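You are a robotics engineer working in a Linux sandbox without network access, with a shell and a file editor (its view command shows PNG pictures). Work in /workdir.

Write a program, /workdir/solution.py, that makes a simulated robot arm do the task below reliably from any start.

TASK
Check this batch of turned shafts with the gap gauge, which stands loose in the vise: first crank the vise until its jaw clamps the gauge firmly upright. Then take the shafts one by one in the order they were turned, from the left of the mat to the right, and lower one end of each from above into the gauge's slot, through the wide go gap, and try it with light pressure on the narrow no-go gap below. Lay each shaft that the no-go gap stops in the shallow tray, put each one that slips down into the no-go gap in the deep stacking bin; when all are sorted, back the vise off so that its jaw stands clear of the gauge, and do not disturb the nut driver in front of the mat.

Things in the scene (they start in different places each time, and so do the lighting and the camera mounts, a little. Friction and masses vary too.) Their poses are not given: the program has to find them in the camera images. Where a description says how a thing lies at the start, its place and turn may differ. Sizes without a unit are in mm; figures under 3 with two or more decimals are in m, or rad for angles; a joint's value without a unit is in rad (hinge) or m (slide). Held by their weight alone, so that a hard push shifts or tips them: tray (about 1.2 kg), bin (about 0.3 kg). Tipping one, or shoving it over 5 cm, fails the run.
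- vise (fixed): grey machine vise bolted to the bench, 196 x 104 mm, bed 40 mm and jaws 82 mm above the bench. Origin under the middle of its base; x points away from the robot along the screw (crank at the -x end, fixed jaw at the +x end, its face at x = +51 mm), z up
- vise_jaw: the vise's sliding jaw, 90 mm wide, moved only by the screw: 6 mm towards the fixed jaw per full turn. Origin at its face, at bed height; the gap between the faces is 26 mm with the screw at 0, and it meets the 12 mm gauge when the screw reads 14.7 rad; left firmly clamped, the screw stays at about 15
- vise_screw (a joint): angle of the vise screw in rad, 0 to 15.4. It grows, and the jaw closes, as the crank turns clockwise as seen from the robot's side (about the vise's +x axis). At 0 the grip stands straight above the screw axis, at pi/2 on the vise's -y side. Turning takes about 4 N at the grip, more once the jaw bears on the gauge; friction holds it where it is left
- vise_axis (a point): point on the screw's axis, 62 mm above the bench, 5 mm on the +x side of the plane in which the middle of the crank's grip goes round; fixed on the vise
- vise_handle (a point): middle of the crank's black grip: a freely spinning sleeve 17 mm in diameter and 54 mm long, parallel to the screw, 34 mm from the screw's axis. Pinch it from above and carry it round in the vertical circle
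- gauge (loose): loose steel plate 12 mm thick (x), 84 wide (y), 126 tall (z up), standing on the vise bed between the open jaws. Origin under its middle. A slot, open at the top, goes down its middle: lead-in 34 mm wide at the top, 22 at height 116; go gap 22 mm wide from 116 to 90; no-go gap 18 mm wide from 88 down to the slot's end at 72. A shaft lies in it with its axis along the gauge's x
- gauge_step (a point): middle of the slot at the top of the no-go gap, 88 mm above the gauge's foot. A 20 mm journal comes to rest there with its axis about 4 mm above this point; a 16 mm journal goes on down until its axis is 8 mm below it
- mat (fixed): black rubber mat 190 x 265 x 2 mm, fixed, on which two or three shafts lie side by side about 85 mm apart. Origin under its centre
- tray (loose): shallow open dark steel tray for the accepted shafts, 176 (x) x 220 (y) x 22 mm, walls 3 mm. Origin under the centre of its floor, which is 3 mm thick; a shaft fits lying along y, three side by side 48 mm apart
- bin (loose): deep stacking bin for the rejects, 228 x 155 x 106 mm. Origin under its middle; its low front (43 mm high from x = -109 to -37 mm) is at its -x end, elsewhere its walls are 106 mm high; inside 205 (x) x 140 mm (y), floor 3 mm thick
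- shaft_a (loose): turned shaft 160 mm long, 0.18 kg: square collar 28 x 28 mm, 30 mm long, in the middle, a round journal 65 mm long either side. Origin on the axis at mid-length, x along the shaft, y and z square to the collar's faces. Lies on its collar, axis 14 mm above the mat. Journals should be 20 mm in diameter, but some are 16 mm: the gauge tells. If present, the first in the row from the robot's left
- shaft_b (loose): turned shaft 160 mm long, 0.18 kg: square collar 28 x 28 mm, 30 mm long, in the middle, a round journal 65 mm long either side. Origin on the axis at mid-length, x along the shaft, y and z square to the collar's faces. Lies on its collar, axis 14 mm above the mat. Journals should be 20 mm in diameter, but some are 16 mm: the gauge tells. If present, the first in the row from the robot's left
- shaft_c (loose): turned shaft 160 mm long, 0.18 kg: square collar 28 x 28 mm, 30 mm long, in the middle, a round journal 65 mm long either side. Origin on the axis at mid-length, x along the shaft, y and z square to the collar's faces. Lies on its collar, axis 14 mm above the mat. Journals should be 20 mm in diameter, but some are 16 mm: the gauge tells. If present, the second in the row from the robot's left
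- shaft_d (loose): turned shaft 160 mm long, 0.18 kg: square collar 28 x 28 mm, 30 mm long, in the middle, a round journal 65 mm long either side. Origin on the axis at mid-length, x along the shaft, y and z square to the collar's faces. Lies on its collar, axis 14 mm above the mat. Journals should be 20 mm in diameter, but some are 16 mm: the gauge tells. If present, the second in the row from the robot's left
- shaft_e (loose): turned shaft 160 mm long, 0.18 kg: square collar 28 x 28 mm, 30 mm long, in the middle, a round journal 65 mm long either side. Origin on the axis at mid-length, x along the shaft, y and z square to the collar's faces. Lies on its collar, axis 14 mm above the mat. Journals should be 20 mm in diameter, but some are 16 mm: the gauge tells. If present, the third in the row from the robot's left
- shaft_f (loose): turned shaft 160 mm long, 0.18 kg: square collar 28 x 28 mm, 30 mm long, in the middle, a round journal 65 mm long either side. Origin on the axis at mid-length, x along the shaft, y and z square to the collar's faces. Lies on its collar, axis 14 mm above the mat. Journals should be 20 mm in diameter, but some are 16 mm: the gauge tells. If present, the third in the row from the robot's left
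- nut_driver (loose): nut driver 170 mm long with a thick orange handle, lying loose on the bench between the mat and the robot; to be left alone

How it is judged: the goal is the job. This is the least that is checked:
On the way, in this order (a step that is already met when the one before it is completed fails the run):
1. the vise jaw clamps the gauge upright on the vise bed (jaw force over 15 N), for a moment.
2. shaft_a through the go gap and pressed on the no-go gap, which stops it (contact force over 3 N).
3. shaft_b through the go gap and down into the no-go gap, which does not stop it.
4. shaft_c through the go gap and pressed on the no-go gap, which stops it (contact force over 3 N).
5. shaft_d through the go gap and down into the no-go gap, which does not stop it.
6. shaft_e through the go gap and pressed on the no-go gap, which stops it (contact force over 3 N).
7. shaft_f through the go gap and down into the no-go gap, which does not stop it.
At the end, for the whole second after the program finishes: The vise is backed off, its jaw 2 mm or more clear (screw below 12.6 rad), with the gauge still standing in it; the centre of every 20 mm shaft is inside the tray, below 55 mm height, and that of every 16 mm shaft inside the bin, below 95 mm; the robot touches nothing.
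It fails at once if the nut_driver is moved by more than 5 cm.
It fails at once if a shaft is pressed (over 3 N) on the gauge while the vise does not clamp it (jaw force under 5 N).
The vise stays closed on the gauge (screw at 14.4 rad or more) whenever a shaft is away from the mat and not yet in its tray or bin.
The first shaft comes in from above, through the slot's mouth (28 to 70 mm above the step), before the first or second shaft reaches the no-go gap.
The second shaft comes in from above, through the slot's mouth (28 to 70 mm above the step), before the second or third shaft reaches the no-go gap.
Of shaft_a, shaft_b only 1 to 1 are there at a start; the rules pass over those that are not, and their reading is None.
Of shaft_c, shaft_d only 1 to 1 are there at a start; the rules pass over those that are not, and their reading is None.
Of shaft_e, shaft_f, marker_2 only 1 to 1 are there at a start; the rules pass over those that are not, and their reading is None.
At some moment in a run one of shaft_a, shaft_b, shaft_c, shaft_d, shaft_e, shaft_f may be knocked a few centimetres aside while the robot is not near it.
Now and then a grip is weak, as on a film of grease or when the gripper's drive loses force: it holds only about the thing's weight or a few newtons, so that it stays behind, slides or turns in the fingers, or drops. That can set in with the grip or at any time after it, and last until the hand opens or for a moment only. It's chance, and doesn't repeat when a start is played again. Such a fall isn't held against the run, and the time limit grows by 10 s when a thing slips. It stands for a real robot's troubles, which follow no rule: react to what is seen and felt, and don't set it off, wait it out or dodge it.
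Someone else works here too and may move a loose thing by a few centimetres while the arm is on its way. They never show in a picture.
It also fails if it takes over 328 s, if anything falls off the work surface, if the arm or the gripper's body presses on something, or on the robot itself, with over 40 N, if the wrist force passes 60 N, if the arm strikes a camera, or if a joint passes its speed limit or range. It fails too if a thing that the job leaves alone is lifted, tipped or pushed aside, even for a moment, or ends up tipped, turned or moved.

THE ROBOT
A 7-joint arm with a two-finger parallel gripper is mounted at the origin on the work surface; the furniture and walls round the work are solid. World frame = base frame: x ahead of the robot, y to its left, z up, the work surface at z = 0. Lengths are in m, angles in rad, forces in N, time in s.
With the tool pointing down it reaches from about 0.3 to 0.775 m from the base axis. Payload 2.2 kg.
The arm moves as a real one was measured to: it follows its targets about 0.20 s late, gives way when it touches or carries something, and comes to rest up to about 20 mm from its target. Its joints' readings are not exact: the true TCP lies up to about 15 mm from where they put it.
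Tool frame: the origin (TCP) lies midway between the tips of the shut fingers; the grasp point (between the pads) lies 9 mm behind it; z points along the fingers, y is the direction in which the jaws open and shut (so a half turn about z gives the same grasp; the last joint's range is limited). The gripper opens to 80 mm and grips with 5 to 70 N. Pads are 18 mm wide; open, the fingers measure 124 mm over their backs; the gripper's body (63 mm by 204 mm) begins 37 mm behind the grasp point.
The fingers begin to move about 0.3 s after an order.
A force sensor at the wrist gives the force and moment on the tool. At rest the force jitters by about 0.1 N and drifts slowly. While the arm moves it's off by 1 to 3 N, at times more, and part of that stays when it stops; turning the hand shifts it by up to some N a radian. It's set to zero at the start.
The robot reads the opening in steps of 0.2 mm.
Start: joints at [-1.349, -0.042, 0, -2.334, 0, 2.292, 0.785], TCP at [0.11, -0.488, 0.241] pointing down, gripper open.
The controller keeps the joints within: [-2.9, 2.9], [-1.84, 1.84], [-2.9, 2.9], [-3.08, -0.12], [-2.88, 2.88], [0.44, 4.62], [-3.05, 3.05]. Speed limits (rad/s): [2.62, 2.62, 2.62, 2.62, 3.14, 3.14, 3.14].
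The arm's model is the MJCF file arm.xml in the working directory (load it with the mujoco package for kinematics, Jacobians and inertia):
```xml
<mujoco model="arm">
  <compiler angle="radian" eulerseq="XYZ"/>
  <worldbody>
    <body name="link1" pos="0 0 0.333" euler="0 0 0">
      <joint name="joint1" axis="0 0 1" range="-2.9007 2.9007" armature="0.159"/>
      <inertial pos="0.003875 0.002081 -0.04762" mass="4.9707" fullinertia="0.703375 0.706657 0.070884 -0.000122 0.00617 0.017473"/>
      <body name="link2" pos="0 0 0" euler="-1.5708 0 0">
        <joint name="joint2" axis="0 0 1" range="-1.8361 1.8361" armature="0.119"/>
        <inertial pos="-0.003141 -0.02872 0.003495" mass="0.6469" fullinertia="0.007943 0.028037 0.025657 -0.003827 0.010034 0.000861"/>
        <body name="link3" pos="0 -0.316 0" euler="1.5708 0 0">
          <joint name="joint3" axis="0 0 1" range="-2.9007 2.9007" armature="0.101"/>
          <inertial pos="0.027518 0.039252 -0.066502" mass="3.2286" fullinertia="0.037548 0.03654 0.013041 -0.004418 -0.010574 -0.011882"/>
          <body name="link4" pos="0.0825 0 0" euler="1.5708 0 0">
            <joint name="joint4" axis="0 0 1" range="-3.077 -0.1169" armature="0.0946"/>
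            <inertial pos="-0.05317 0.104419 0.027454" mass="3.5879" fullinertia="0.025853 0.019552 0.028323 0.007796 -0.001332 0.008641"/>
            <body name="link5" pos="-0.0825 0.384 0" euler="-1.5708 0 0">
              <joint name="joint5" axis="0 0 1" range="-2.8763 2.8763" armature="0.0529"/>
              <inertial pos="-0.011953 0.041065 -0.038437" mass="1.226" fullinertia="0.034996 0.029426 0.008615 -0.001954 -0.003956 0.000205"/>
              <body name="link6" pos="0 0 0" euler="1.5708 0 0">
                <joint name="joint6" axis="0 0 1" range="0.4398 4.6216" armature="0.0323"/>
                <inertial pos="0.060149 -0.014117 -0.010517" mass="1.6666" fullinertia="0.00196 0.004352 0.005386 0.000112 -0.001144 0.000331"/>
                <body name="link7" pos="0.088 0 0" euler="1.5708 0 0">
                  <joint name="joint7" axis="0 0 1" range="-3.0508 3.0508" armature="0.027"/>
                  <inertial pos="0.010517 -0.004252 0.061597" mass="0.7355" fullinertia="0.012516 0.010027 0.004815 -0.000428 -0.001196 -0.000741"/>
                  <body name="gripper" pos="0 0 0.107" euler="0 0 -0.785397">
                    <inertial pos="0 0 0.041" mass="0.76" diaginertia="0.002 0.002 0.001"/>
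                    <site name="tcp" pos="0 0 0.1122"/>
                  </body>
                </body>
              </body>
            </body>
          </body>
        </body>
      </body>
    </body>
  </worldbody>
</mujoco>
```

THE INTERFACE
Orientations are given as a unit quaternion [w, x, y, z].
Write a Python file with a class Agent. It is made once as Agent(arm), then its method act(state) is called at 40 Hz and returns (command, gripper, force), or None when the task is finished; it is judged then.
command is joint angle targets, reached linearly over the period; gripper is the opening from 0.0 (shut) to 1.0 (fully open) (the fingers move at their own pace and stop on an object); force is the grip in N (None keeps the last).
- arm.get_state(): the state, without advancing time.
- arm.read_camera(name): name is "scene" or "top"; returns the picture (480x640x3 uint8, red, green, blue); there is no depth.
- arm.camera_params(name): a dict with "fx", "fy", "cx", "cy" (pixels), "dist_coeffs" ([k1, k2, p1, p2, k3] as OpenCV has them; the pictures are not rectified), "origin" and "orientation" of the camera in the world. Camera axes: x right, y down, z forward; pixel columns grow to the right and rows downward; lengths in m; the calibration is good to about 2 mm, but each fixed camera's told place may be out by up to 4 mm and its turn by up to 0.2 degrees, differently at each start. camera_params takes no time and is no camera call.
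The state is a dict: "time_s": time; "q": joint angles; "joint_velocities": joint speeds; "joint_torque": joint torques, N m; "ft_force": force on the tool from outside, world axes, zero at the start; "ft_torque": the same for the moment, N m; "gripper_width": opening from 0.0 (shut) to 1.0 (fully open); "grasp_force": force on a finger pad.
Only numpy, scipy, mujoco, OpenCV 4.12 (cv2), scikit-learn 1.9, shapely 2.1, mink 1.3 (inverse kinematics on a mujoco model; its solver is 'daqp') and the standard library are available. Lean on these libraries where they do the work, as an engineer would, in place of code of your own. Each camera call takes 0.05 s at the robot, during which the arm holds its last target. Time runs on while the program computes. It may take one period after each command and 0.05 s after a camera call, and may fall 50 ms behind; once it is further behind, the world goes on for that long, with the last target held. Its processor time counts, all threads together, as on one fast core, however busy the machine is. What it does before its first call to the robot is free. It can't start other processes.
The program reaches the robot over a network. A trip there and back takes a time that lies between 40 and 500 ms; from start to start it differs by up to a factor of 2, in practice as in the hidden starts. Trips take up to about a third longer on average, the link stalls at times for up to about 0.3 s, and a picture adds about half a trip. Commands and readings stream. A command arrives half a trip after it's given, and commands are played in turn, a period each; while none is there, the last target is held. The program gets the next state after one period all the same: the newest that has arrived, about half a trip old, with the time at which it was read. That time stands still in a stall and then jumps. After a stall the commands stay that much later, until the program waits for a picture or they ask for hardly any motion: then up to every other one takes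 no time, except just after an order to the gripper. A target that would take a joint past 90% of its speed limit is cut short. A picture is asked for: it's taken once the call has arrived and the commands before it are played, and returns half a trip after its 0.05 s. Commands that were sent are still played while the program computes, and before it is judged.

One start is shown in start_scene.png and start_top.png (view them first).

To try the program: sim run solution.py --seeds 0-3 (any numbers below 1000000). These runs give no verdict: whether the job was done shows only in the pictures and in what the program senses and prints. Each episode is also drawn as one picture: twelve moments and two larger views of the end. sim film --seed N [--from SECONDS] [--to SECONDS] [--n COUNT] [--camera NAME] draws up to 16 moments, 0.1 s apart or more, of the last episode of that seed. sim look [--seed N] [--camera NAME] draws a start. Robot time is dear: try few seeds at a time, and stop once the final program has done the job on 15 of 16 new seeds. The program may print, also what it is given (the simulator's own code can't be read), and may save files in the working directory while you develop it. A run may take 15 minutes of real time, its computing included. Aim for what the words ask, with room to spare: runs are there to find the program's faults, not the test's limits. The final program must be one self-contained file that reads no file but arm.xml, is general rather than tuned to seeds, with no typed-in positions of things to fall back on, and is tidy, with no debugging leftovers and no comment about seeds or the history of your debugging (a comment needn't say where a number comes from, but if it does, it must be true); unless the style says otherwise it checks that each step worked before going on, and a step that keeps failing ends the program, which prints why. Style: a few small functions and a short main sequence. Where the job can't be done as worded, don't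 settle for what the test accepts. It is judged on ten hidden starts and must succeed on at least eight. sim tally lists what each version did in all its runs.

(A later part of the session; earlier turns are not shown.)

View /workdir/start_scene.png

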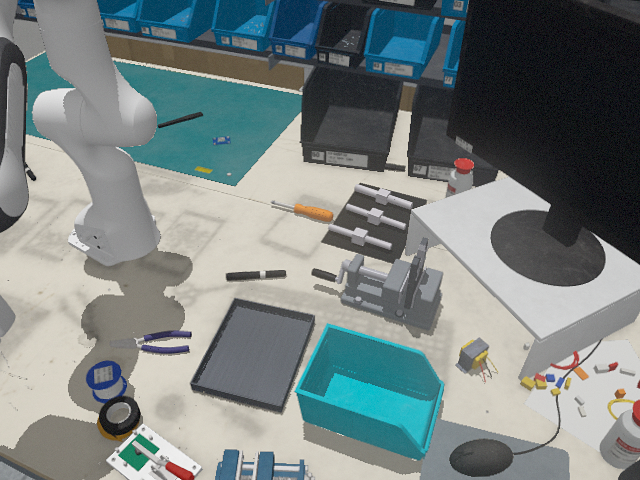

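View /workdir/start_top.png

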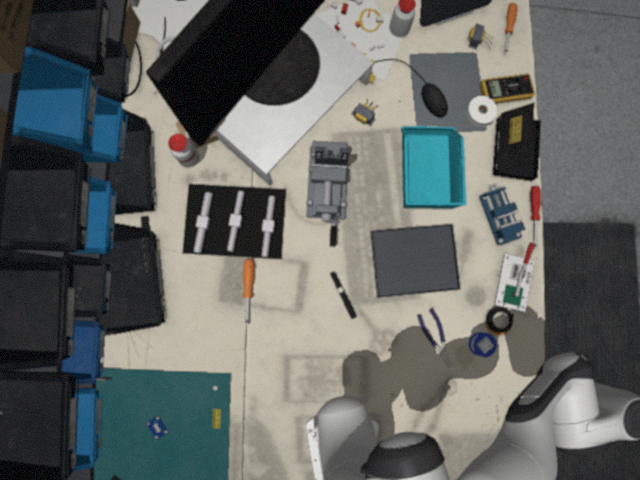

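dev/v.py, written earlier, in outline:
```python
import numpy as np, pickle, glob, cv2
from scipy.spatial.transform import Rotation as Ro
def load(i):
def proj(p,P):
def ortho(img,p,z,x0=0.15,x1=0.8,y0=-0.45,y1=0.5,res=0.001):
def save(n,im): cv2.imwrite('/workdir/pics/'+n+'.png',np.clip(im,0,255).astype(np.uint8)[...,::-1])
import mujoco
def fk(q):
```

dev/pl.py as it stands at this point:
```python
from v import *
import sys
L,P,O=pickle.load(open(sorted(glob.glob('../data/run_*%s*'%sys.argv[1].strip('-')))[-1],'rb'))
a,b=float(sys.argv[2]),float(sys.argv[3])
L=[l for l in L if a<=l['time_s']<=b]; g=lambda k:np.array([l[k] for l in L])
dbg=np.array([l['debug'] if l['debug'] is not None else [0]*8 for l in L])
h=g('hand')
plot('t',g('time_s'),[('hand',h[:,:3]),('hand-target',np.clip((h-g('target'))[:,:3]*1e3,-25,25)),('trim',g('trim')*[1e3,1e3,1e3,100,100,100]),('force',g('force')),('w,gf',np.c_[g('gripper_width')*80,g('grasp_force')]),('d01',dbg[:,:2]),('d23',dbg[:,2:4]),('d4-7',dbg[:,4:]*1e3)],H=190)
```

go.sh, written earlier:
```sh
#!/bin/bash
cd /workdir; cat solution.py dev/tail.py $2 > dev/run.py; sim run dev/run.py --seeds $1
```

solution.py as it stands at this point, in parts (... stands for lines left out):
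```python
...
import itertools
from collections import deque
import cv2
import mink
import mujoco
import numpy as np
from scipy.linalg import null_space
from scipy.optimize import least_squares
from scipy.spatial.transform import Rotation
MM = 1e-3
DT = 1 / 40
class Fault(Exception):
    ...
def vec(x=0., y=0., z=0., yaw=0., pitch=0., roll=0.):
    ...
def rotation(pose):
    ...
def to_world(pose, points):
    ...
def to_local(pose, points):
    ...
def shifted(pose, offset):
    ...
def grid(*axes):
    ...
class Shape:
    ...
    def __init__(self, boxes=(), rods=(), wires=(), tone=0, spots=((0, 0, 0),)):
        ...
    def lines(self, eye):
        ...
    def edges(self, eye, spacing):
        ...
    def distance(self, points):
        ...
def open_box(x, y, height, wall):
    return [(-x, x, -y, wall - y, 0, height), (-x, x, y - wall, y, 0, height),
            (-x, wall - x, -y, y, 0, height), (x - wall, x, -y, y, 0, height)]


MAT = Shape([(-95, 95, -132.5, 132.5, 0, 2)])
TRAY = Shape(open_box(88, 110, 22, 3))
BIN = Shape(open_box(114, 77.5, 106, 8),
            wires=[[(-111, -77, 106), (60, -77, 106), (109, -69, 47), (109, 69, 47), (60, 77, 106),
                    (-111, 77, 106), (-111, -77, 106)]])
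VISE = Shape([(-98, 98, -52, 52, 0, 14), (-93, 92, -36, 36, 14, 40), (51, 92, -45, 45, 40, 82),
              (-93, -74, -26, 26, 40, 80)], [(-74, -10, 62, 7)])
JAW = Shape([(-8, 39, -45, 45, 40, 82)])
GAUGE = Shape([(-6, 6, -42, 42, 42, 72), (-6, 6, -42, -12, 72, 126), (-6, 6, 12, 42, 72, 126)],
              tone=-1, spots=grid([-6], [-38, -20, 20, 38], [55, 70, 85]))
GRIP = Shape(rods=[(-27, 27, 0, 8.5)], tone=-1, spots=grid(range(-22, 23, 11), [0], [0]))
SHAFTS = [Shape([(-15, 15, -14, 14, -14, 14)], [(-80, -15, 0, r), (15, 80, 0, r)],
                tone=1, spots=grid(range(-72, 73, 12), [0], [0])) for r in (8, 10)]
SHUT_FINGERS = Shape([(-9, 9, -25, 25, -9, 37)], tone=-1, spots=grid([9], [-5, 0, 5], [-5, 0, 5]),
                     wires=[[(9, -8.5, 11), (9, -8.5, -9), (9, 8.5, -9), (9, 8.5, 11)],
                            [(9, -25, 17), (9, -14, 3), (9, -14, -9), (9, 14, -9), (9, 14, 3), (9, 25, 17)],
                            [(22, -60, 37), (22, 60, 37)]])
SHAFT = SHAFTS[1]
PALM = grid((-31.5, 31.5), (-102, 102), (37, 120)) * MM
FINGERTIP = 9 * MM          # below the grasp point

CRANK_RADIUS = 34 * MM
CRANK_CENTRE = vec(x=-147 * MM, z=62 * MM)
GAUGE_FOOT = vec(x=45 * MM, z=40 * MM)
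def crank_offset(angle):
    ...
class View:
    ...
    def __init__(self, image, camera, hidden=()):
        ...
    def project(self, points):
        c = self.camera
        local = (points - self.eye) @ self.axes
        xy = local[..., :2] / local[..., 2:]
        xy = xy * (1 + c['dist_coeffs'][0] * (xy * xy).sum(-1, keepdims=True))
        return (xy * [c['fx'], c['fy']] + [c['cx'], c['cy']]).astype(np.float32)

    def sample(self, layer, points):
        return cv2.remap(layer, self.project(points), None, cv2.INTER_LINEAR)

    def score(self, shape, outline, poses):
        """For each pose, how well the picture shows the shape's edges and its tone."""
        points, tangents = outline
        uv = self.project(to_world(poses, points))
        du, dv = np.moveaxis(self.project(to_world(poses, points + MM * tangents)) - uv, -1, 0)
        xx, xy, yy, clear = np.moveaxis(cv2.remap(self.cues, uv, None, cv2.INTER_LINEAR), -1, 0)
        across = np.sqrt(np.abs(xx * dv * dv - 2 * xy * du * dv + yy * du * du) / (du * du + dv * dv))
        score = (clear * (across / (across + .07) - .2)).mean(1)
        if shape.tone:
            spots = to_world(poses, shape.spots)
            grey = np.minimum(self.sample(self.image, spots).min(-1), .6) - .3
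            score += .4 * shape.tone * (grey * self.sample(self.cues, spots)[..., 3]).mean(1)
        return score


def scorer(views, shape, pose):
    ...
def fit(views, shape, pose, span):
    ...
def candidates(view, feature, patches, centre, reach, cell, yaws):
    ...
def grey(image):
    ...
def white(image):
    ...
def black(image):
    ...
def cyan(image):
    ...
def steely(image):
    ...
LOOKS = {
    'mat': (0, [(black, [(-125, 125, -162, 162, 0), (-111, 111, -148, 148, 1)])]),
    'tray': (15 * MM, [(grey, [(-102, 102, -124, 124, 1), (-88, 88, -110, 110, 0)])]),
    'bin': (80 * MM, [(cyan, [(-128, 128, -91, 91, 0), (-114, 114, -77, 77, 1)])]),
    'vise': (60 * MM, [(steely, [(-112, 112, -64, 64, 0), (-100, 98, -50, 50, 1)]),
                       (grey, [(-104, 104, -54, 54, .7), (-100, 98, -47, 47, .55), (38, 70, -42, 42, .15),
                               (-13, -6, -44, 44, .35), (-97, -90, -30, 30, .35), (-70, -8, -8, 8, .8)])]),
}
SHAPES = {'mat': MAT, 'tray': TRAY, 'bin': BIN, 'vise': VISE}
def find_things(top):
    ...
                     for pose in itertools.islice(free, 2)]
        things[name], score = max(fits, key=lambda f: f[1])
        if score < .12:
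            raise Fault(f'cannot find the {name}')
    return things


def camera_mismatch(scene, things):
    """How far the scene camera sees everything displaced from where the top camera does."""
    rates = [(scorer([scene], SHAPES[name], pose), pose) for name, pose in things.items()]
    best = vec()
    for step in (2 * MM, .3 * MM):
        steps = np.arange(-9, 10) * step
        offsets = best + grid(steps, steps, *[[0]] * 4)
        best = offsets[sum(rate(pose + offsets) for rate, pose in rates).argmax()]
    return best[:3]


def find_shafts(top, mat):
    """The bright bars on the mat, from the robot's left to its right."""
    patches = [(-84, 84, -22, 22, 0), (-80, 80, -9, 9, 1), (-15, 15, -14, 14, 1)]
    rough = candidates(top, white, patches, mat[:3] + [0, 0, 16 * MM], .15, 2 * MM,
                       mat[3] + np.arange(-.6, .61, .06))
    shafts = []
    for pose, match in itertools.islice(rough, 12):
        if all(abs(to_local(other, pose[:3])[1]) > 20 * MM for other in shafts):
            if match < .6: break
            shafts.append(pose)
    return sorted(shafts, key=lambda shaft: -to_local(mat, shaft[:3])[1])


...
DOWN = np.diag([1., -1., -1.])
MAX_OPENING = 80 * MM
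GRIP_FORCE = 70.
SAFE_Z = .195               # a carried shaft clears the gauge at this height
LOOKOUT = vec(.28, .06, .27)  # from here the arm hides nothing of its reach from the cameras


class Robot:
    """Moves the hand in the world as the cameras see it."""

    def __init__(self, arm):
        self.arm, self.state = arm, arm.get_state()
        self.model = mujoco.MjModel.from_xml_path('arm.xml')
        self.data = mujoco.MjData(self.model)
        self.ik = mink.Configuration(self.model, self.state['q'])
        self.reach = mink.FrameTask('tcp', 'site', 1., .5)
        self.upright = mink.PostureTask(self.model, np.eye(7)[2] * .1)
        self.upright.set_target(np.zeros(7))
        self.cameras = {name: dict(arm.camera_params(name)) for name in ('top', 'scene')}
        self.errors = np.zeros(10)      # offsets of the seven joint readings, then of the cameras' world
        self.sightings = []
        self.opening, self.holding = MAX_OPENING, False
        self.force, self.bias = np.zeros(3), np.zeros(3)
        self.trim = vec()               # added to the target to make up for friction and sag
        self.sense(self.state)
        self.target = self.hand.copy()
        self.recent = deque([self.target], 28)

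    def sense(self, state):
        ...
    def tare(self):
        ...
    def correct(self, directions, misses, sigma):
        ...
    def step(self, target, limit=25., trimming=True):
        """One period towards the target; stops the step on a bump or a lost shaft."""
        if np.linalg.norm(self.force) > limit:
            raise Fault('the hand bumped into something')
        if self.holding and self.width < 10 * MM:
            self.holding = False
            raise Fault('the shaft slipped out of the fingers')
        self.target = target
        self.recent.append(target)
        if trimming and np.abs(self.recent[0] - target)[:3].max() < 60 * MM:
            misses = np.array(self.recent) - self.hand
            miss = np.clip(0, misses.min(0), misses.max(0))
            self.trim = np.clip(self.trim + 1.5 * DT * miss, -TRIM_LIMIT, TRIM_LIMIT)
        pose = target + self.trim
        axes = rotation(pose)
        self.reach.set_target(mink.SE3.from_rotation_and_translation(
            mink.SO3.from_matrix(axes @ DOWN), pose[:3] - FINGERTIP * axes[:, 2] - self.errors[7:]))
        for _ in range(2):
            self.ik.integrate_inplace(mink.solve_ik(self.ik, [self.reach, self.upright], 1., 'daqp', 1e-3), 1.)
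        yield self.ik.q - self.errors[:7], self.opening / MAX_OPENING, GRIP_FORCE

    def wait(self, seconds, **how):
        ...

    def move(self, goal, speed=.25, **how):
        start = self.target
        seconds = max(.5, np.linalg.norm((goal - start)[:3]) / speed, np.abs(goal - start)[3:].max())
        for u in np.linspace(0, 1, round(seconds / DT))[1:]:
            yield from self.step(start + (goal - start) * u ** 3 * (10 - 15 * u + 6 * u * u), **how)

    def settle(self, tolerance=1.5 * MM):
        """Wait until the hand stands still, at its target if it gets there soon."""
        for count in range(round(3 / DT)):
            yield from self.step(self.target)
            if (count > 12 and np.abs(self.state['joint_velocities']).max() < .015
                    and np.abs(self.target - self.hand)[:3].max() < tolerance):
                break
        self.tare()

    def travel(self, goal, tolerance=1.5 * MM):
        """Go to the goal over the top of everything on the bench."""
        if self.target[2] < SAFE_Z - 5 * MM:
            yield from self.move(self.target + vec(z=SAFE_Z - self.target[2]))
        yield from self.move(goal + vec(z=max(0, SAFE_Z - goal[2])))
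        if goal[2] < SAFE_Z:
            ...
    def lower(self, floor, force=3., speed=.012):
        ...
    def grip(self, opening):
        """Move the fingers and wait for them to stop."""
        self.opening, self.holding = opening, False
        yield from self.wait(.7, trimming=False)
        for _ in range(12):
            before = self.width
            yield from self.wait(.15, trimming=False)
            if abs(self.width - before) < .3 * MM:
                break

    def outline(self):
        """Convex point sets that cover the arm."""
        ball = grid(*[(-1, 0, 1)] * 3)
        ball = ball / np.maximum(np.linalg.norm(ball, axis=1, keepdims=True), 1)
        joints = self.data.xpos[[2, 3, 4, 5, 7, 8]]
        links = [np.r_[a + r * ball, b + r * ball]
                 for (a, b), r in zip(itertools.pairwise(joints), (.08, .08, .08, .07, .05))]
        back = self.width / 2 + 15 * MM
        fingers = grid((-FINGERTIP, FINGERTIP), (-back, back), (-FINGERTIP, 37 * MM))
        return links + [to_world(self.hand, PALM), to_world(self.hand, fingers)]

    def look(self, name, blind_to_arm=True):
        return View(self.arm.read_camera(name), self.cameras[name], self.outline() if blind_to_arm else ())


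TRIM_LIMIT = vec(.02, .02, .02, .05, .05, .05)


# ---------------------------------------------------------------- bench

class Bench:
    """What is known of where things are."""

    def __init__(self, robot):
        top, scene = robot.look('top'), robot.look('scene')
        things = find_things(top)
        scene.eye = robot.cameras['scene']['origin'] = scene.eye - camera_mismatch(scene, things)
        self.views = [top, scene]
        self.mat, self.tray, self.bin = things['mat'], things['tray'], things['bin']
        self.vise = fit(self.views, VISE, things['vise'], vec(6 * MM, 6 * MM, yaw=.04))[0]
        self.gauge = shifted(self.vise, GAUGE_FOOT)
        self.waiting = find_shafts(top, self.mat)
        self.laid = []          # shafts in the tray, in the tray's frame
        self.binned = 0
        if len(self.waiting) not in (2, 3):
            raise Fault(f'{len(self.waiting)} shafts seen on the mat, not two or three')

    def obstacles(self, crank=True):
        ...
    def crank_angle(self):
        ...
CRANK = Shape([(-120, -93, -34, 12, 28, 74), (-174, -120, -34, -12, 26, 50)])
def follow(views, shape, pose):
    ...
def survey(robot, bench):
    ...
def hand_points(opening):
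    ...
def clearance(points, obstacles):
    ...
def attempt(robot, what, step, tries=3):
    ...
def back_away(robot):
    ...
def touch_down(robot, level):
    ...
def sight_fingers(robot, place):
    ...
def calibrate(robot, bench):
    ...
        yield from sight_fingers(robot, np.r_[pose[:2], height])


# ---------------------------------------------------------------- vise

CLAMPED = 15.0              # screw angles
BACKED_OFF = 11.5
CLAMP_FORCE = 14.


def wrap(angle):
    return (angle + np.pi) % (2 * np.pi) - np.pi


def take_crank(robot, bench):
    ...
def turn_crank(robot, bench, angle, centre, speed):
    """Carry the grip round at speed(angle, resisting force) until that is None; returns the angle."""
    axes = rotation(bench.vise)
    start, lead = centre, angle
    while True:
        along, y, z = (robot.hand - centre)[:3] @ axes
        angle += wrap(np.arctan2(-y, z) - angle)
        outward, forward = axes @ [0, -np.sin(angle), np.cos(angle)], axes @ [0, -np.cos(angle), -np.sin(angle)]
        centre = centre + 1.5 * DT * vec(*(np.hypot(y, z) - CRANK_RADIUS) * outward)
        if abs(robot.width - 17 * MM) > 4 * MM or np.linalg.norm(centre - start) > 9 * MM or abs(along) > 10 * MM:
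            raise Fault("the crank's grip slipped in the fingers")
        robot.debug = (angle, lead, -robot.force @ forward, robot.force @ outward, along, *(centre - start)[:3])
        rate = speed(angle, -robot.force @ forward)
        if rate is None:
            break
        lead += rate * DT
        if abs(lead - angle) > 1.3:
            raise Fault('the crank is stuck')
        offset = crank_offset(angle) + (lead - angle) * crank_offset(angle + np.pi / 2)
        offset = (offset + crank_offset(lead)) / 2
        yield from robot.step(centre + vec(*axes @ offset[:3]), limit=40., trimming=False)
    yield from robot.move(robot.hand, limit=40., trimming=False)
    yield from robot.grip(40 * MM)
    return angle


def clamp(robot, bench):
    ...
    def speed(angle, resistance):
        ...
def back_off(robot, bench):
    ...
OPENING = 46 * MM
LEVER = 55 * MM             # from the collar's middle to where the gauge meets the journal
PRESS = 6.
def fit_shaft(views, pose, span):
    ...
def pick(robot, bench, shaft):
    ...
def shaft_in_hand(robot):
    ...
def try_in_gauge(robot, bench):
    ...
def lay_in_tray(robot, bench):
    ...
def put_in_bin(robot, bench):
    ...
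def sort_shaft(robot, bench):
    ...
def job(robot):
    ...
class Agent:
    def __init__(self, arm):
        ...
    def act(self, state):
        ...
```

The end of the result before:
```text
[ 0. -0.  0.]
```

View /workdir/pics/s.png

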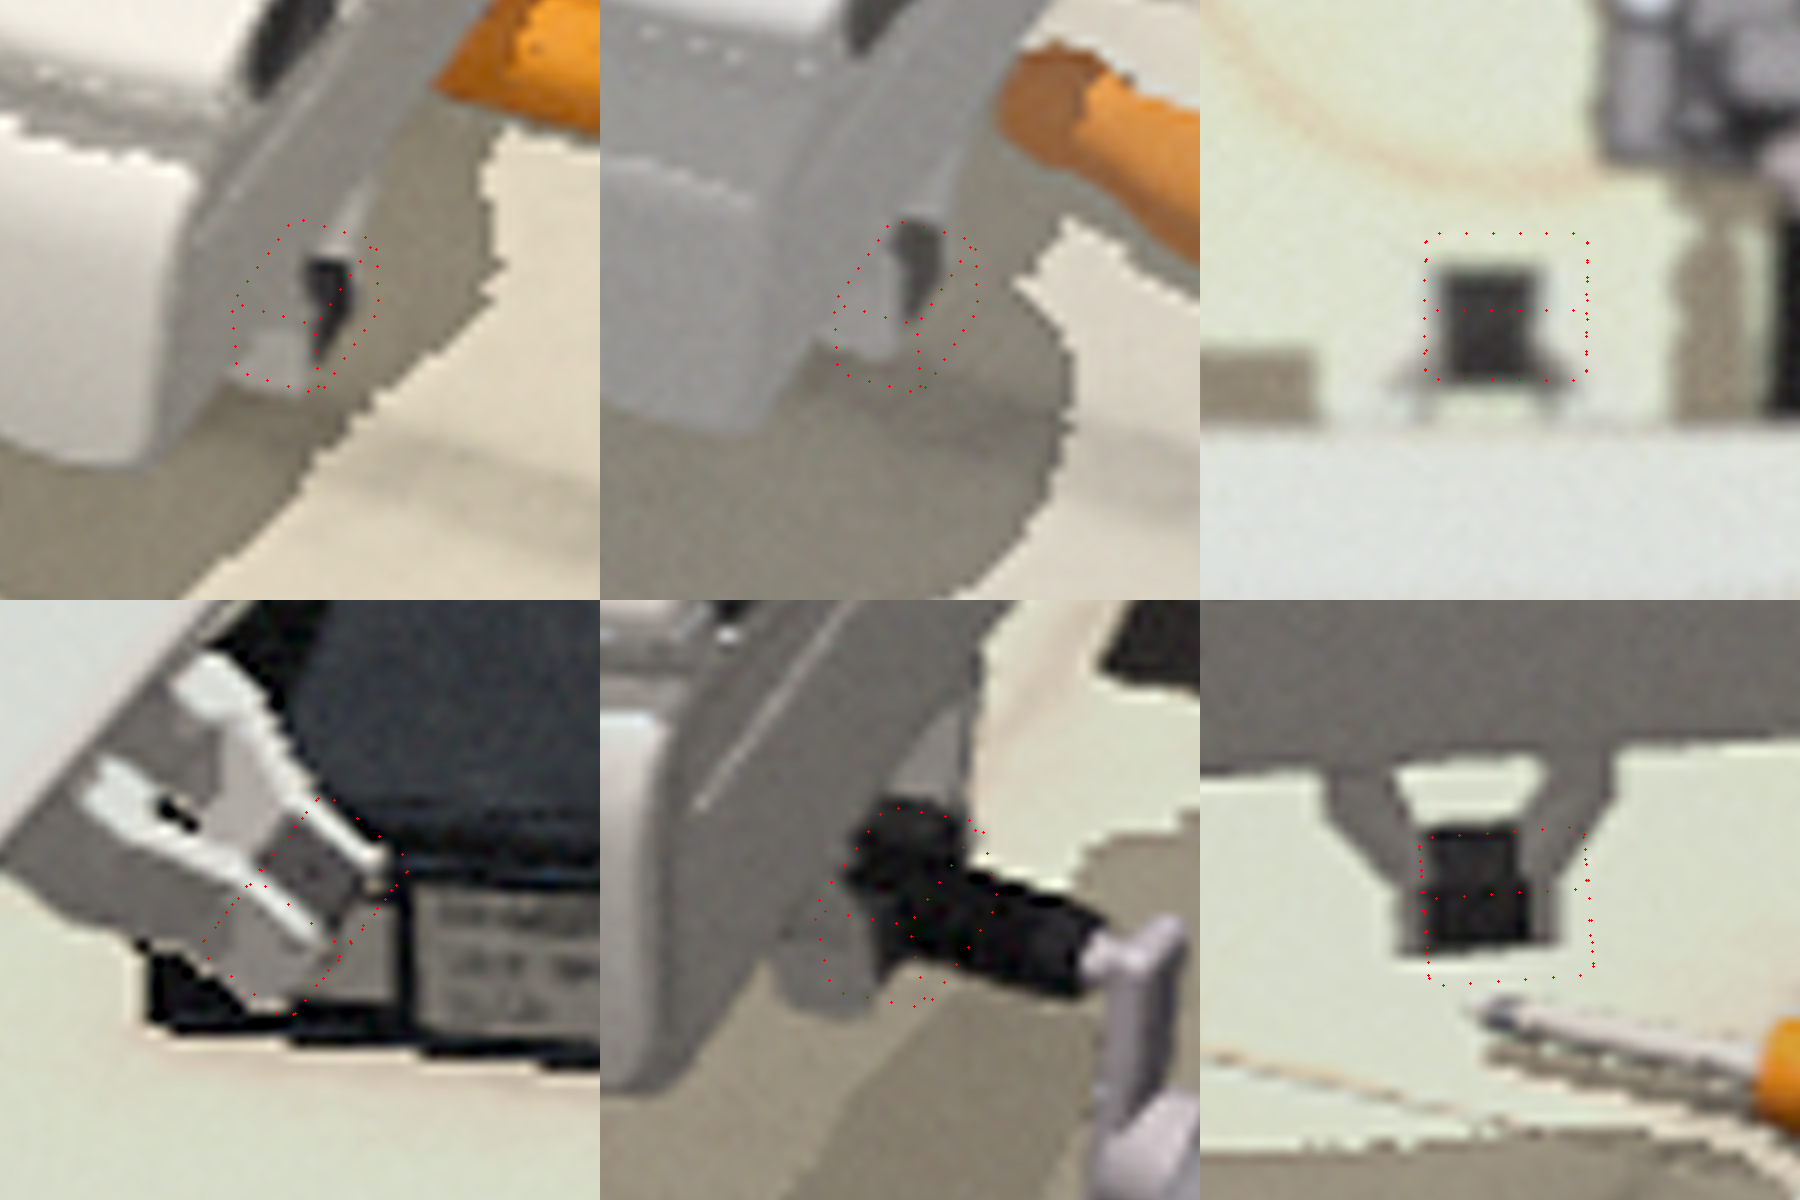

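```bash
cd /workdir/dev; cat > idf2.py <<'E'
from v import *
np.set_printoptions(precision=2,suppress=True,linewidth=180)
for f in sorted(glob.glob('../data/id*')+glob.glob('../data/cal*')):
    L,P,C=pickle.load(open(f,'rb'))
    g=lambda k:np.array([l[k] for l in L])
    t=g('time_s');q=g('q');cmd=g('cmd');qd=g('joint_velocities');tau=g('joint_torque')
    G=[];JJ=[]
    for x in q:
        D.qpos[:]=x;D.qvel[:]=0;mujoco.mj_forward(M,D);G.append(D.qfrc_bias.copy()); J=np.zeros((6,7));mujoco.mj_jacSite(M,D,J[:3],J[3:],0);JJ.append(J)
    G=np.array(G);JJ=np.array(JJ)
    m=np.where((np.abs(qd).max(1)<.25)&(np.arange(len(t))>60)&(np.abs(g('ft_force')[:,2])<2))[0]
    best=None
    for lag in range(4,20):
      for off in (0,.1122):
        e=cmd[m-lag]-q[m];A=[]
        J=JJ[m].copy(); J[:,:3]+=np.cross(J[:,3:],np.array([0,0,off])[None,:,None],axis=1)
        for v in (e,-qd[m]):
            A+=[v*np.eye(7)[j] for j in range(7)]
            A+=[np.einsum('nij,nik,nk->nj',J[:,s],J[:,s],v) for s in (slice(0,3),slice(3,6))]
        A+=[np.ones_like(e)*np.eye(7)[j] for j in range(7)]
        A=np.stack(A,-1).reshape(-1,25); y=(tau-G)[m].ravel()
        x=np.linalg.lstsq(A,y,rcond=None)[0]; r=(A@x-y).std()
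        if best is None or r<best[0]: best=(r,lag,off,x)
    print(best[:3],'\n K',best[3][:9],'\n D',best[3][9:18],'\n c',best[3][18:])
    for j in range(7):
        k=m[np.abs(qd[m,j])>.02]; print('  j',j+1,np.linalg.lstsq(np.c_[np.sign(qd[k,j]),qd[k,j],k*0+1],(tau-G)[k,j],rcond=None)[0],end='')
    print()
E
python idf2.py
```

```text
(np.float64(0.17790782229581387), 9, 0.1122) 
 K [ 42.96  29.1   47.25  28.6  583.07  24.15  11.39 323.58  13.23] 
 D [ 4.82  8.84 -5.92  4.42 -1.64  3.55  1.58 37.5   1.26] 
 c [-0.   -0.12  0.05  0.06  0.02  0.03  0.03]
  j 1 [ 0.81  1.71 -0.25]  j 2 [ 1.25 -2.56 -1.61]  j 3 [ 0.44  3.31 -0.44]  j 4 [ 1.1  -0.74  1.06]  j 5 [0. 0. 0.]  j 6 [ 0.61 -0.05  0.4 ]  j 7 [ 0.36  0.16 -0.  ]
(np.float64(0.23081891477247335), 9, 0.1122) 
 K [  46.48   35.75   43.3    27.9  1901.8    28.57   14.18  293.15    4.51] 
 D [  6.52   8.14 -16.04   5.28   0.41   2.91   1.43  21.78   0.52] 
 c [-0.04 -0.29  0.01  0.28  0.07  0.14  0.04]
  j 1 [ 0.69  2.29 -0.14]  j 2 [ 1.36 -3.35 -1.66]  j 3 [ 0.52  2.55 -0.52]  j 4 [ 1.06 -0.43  1.03]  j 5 [0. 0. 0.]  j 6 [0.6  0.02 0.4 ]  j 7 [0.37 0.06 0.  ]
(np.float64(0.1343281545719814), 13, 0.1122) 
 K [ 39.75  29.31  45.61  27.44  35.94  24.13   9.9  318.1   13.07] 
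 D [ 5.29  7.56  5.77  7.76  4.95  2.69  1.19 24.64  1.82] 
 c [-0.01 -0.09 -0.03  0.08 -0.02 -0.    0.03]
  j 1 [ 0.86 -1.27  0.02]  j 2 [ 1.01 -0.61 -1.34]  j 3 [ 0.69  1.   -0.  ]  j 4 [0.66 1.77 0.89]  j 5 [ 0.85 -0.44  0.01]  j 6 [ 0.62 -0.07  0.38]  j 7 [ 0.36  0.05 -0.  ]
(np.float64(0.27243790694279546), 15, 0.1122) 
 K [ 37.34  26.21  35.63  32.2   36.78  21.18   9.29 143.54   6.99] 
 D [ 4.13  7.29  3.39  8.35  8.2   3.    0.82 -4.08  0.76] 
 c [-0.03 -0.58 -0.09  0.54 -0.04  0.18  0.01]
  j 1 [ 0.87 -1.63  0.03]  j 2 [ 1.   -0.54 -1.33]  j 3 [ 0.72  0.31 -0.01]  j 4 [0.67 1.6  0.88]  j 5 [ 0.85 -0.42  0.01]  j 6 [ 0.62 -0.09  0.38]  j 7 [ 0.37 -0.01 -0.  ]
```

```bash
cd /workdir; python - <<'E'
s=open('solution.py').read()
def rep(a,b,n=1):
    global s
    assert s.count(a)>=1,a
    s=s.replace(a,b)
i=s.index("SHUT_FINGERS = ");j=s.index("SHAFT = SHAFTS")
s=s[:i]+'''SHUT_FINGERS = Shape([(-9, 9, -25, 25, -9, 37)], tone=-1, spots=grid([9], [-5, 0, 5], [0, 5, 10]),
                     wires=[[(9, -8.5, 16), (9, -8.5, -4), (9, 8.5, -4), (9, 8.5, 16)],
                            [(9, -25, 22), (9, -14, 8), (9, -14, -4), (9, 14, -4), (9, 14, 8), (9, 25, 22)],
                            [(22, -60, 42), (22, 60, 42)]])
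'''+s[j:]
i=s.index("def camera_mismatch");j=s.index("def find_shafts")
s=s[:i]+'''def align(scene, things):
    """Correct the scene camera's mount so that it sees the things where the top camera does."""
    rates = [(scorer([scene], SHAPES[name], pose), pose) for name, pose in things.items()]
    steps = np.arange(-9, 10) * 2 * MM
    offsets = grid(steps, steps, *[[0]] * 4)
    common = offsets[sum(rate(pose + offsets) for rate, pose in rates).argmax()]
    heights = np.array([vec(z=LOOKS[name][0]) for name in things])
    seen = [fit([scene], SHAPES[name], pose + common, vec(6 * MM, 6 * MM))[0] for name, pose in things.items()]
    pixels = scene.project((seen + heights)[:, :3])
    centres = (list(things.values()) + heights)[:, :3]
    eye, axes = scene.eye, scene.axes

    def misfit(change):
        scene.eye = eye + 3 * MM * change[:3]
        scene.axes = Rotation.from_rotvec(.003 * change[3:]).as_matrix() @ axes
        return np.r_[(scene.project(centres) - pixels).ravel() / .5, change]

    misfit(least_squares(misfit, np.zeros(6), loss='soft_l1').x)
    scene.camera.update(origin=scene.eye, orientation=Rotation.from_matrix(scene.axes).as_quat(scalar_first=True))


'''+s[j:]
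rep("        return (xy * [c['fx'], c['fy']] + [c['cx'], c['cy']]).astype(np.float32)","        return xy * [c['fx'], c['fy']] + [c['cx'], c['cy']]")
rep("cv2.remap(layer, self.project(points), None","cv2.remap(layer, self.project(points).astype(np.float32), None")
rep('''        uv = self.project(to_world(poses, points))
        du, dv = np.moveaxis(self.project(to_world(poses, points + MM * tangents)) - uv, -1, 0)
        xx, xy, yy, clear = np.moveaxis(cv2.remap(self.cues, uv, None, cv2.INTER_LINEAR), -1, 0)
''','''        uv = self.project(to_world(poses, points))
        du, dv = np.moveaxis(self.project(to_world(poses, points + MM * tangents)) - uv, -1, 0)
        cues = cv2.remap(self.cues, uv.astype(np.float32), None, cv2.INTER_LINEAR)
        xx, xy, yy, clear = np.moveaxis(cues, -1, 0)
''')
rep("        scene.eye = robot.cameras['scene']['origin'] = scene.eye - camera_mismatch(scene, things)\n","        align(scene, things)\n")
rep("TRIM_LIMIT = vec(.02, .02, .02, .05, .05, .05)\n\n\n","")
rep("LOOKOUT =","TRIM_LIMIT = vec(.015, .015, .015, .05, .05, .05)\nLOOKOUT =")
rep("\n\nclass Robot:",'''
# The servo, as identified from the joint torques: stiffness at the joints and at the flange,
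# dry friction (taken a little low) and the weight that it leaves uncarried.
JOINT_STIFFNESS = np.diag([40., 30, 50, 25, 35, 25, 10])
FLANGE_STIFFNESS = np.diag([400., 400, 400, 15, 15, 15])
FRICTION = np.array([.7, .9, .6, .65, .7, .5, .3])
SAG = np.array([0, -1.35, 0, .9, 0, .39, 0])


class Robot:''')
rep("        self.trim = vec()               # added to the target to make up for friction and sag\n","        self.trim = vec()               # added to the target to take out the remaining miss\n        self.sliding = np.zeros(7)      # the way each joint was last sent, from -1 to 1\n")
i=s.index("        pose = target + self.trim");j=s.index("    def wait(")
s=s[:i]+'''        yield self.joint_command(target + self.trim), self.opening / MAX_OPENING, GRIP_FORCE

    def joint_command(self, pose):
        """Joint targets that bring the hand to the pose against friction and sag."""
        axes, before = rotation(pose), self.ik.q
        self.reach.set_target(mink.SE3.from_rotation_and_translation(
            mink.SO3.from_matrix(axes @ DOWN), pose[:3] - FINGERTIP * axes[:, 2] - self.errors[7:]))
        for _ in range(2):
            self.ik.integrate_inplace(mink.solve_ik(self.ik, [self.reach, self.upright], 1., 'daqp', 1e-3), 1.)
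        self.sliding = np.clip(self.sliding + np.clip((self.ik.q - before) / .001, -.4, .4), -1, 1)
        jacobian = self.ik.get_frame_jacobian('gripper', 'body')
        stiffness = JOINT_STIFFNESS + jacobian.T @ FLANGE_STIFFNESS @ jacobian
        return self.ik.q - self.errors[:7] + np.linalg.solve(stiffness, FRICTION * self.sliding + SAG)

'''+s[j:]
rep("self.trim + 1.5 * DT * miss","self.trim + 1.2 * DT * miss")
rep("round(3 / DT)","round(2.5 / DT)")
rep("tolerance=1.5 * MM","tolerance=2 * MM")
i=s.index("        yield from self.wait(.7, trimming=False)");j=s.index("    def outline")
s=s[:i]+'''        for _ in range(20):
            yield from self.wait(.1, trimming=False)
            squeezing = opening == 0 and self.state['grasp_force'] > GRIP_FORCE / 2
            if squeezing or abs(self.width - opening) < 2 * MM:
                break
        yield from self.wait(.2, trimming=False)

'''+s[j:]
rep("np.linalg.norm(centre - start) > 9 * MM","np.linalg.norm(centre - start) > 14 * MM")
rep("if abs(lead - angle) > 1.3:","if abs(lead - angle) > 1.6:")
rep("    yield from robot.move(robot.hand, limit=40., trimming=False)\n    yield from robot.grip(40 * MM)","    print('centre', (centre - start)[:3] @ axes / MM)\n    yield from robot.move(robot.hand, limit=40., trimming=False)\n    yield from robot.grip(40 * MM)")
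rep("CLAMP_FORCE = 14.","CLAMP_FORCE = 22.")
open('solution.py','w').write(s)
E
dev/go.sh 4; cd dev; python pl.py - 16 80
```

View /workdir/pics/t.png

```text
seed 4: ran (134.09 s, 7.32 s of it while the program computed)
  peaks (forces smoothed over 0.04 s; joint_speed as a share of its limit): {'wrist_N': 24.57, 'joint_speed': 0.7}
  printed:
       8.9 touch 2.634
      11.4 sight [-6.62  7.84] 0.398
      13.3 sight [ 0.85 -1.21] 0.270
      16.4 sight [-2.85  4.71] 0.442
      43.0 centre [0.   1.51 1.64]
      47.6 clamp 14.920 14.786
      47.6    dia [0.62, 0.61]
      53.2 hover [-1.5   4.35  0.  ] 0.475
      56.3 touch 0.839
      58.4 width 27.461 [ 1.53  1.73  0.49 -1.26 -3.99  1.54]
      61.3 inhand [-0.45 -0.    2.25] -0.026 0.174
      70.2 height 79.068 [-1.19  0.36  5.33] [  2.35   0.05 -68.94]
      70.2 inhand [ 10.2    0.   -12.75] -0.706 0.119
      72.4 REJECT
      81.4    dia [0.64, 0.63]
      86.6 hover [-2.25  3.    0.  ] 0.427
      89.5 touch 0.167
      91.6 width 27.461 [ 0.79  1.15  0.19 -0.83 -2.27  0.63]
      94.2 inhand [-0.9   0.    4.65] -0.020 0.169
     103.1 height 78.831 [-1.32  0.1   5.61] [  2.35   0.11 -69.18]
     103.1 inhand [ 10.05  -0.   -12.45] -0.706 0.118
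     105.3 REJECT
     126.2 centre [-0.    1.38  2.72]
     131.0 open 11.683
     131.0 errors [ 3.39  5.67  4.95 -1.56 -0.66  1.56 -0.   -6.59  4.1   0.08] /workdir/data/run_1799223524064189928.pkl
seed 4 drawn, picture: /workdir/pics/film_39_4.png
1 run
```

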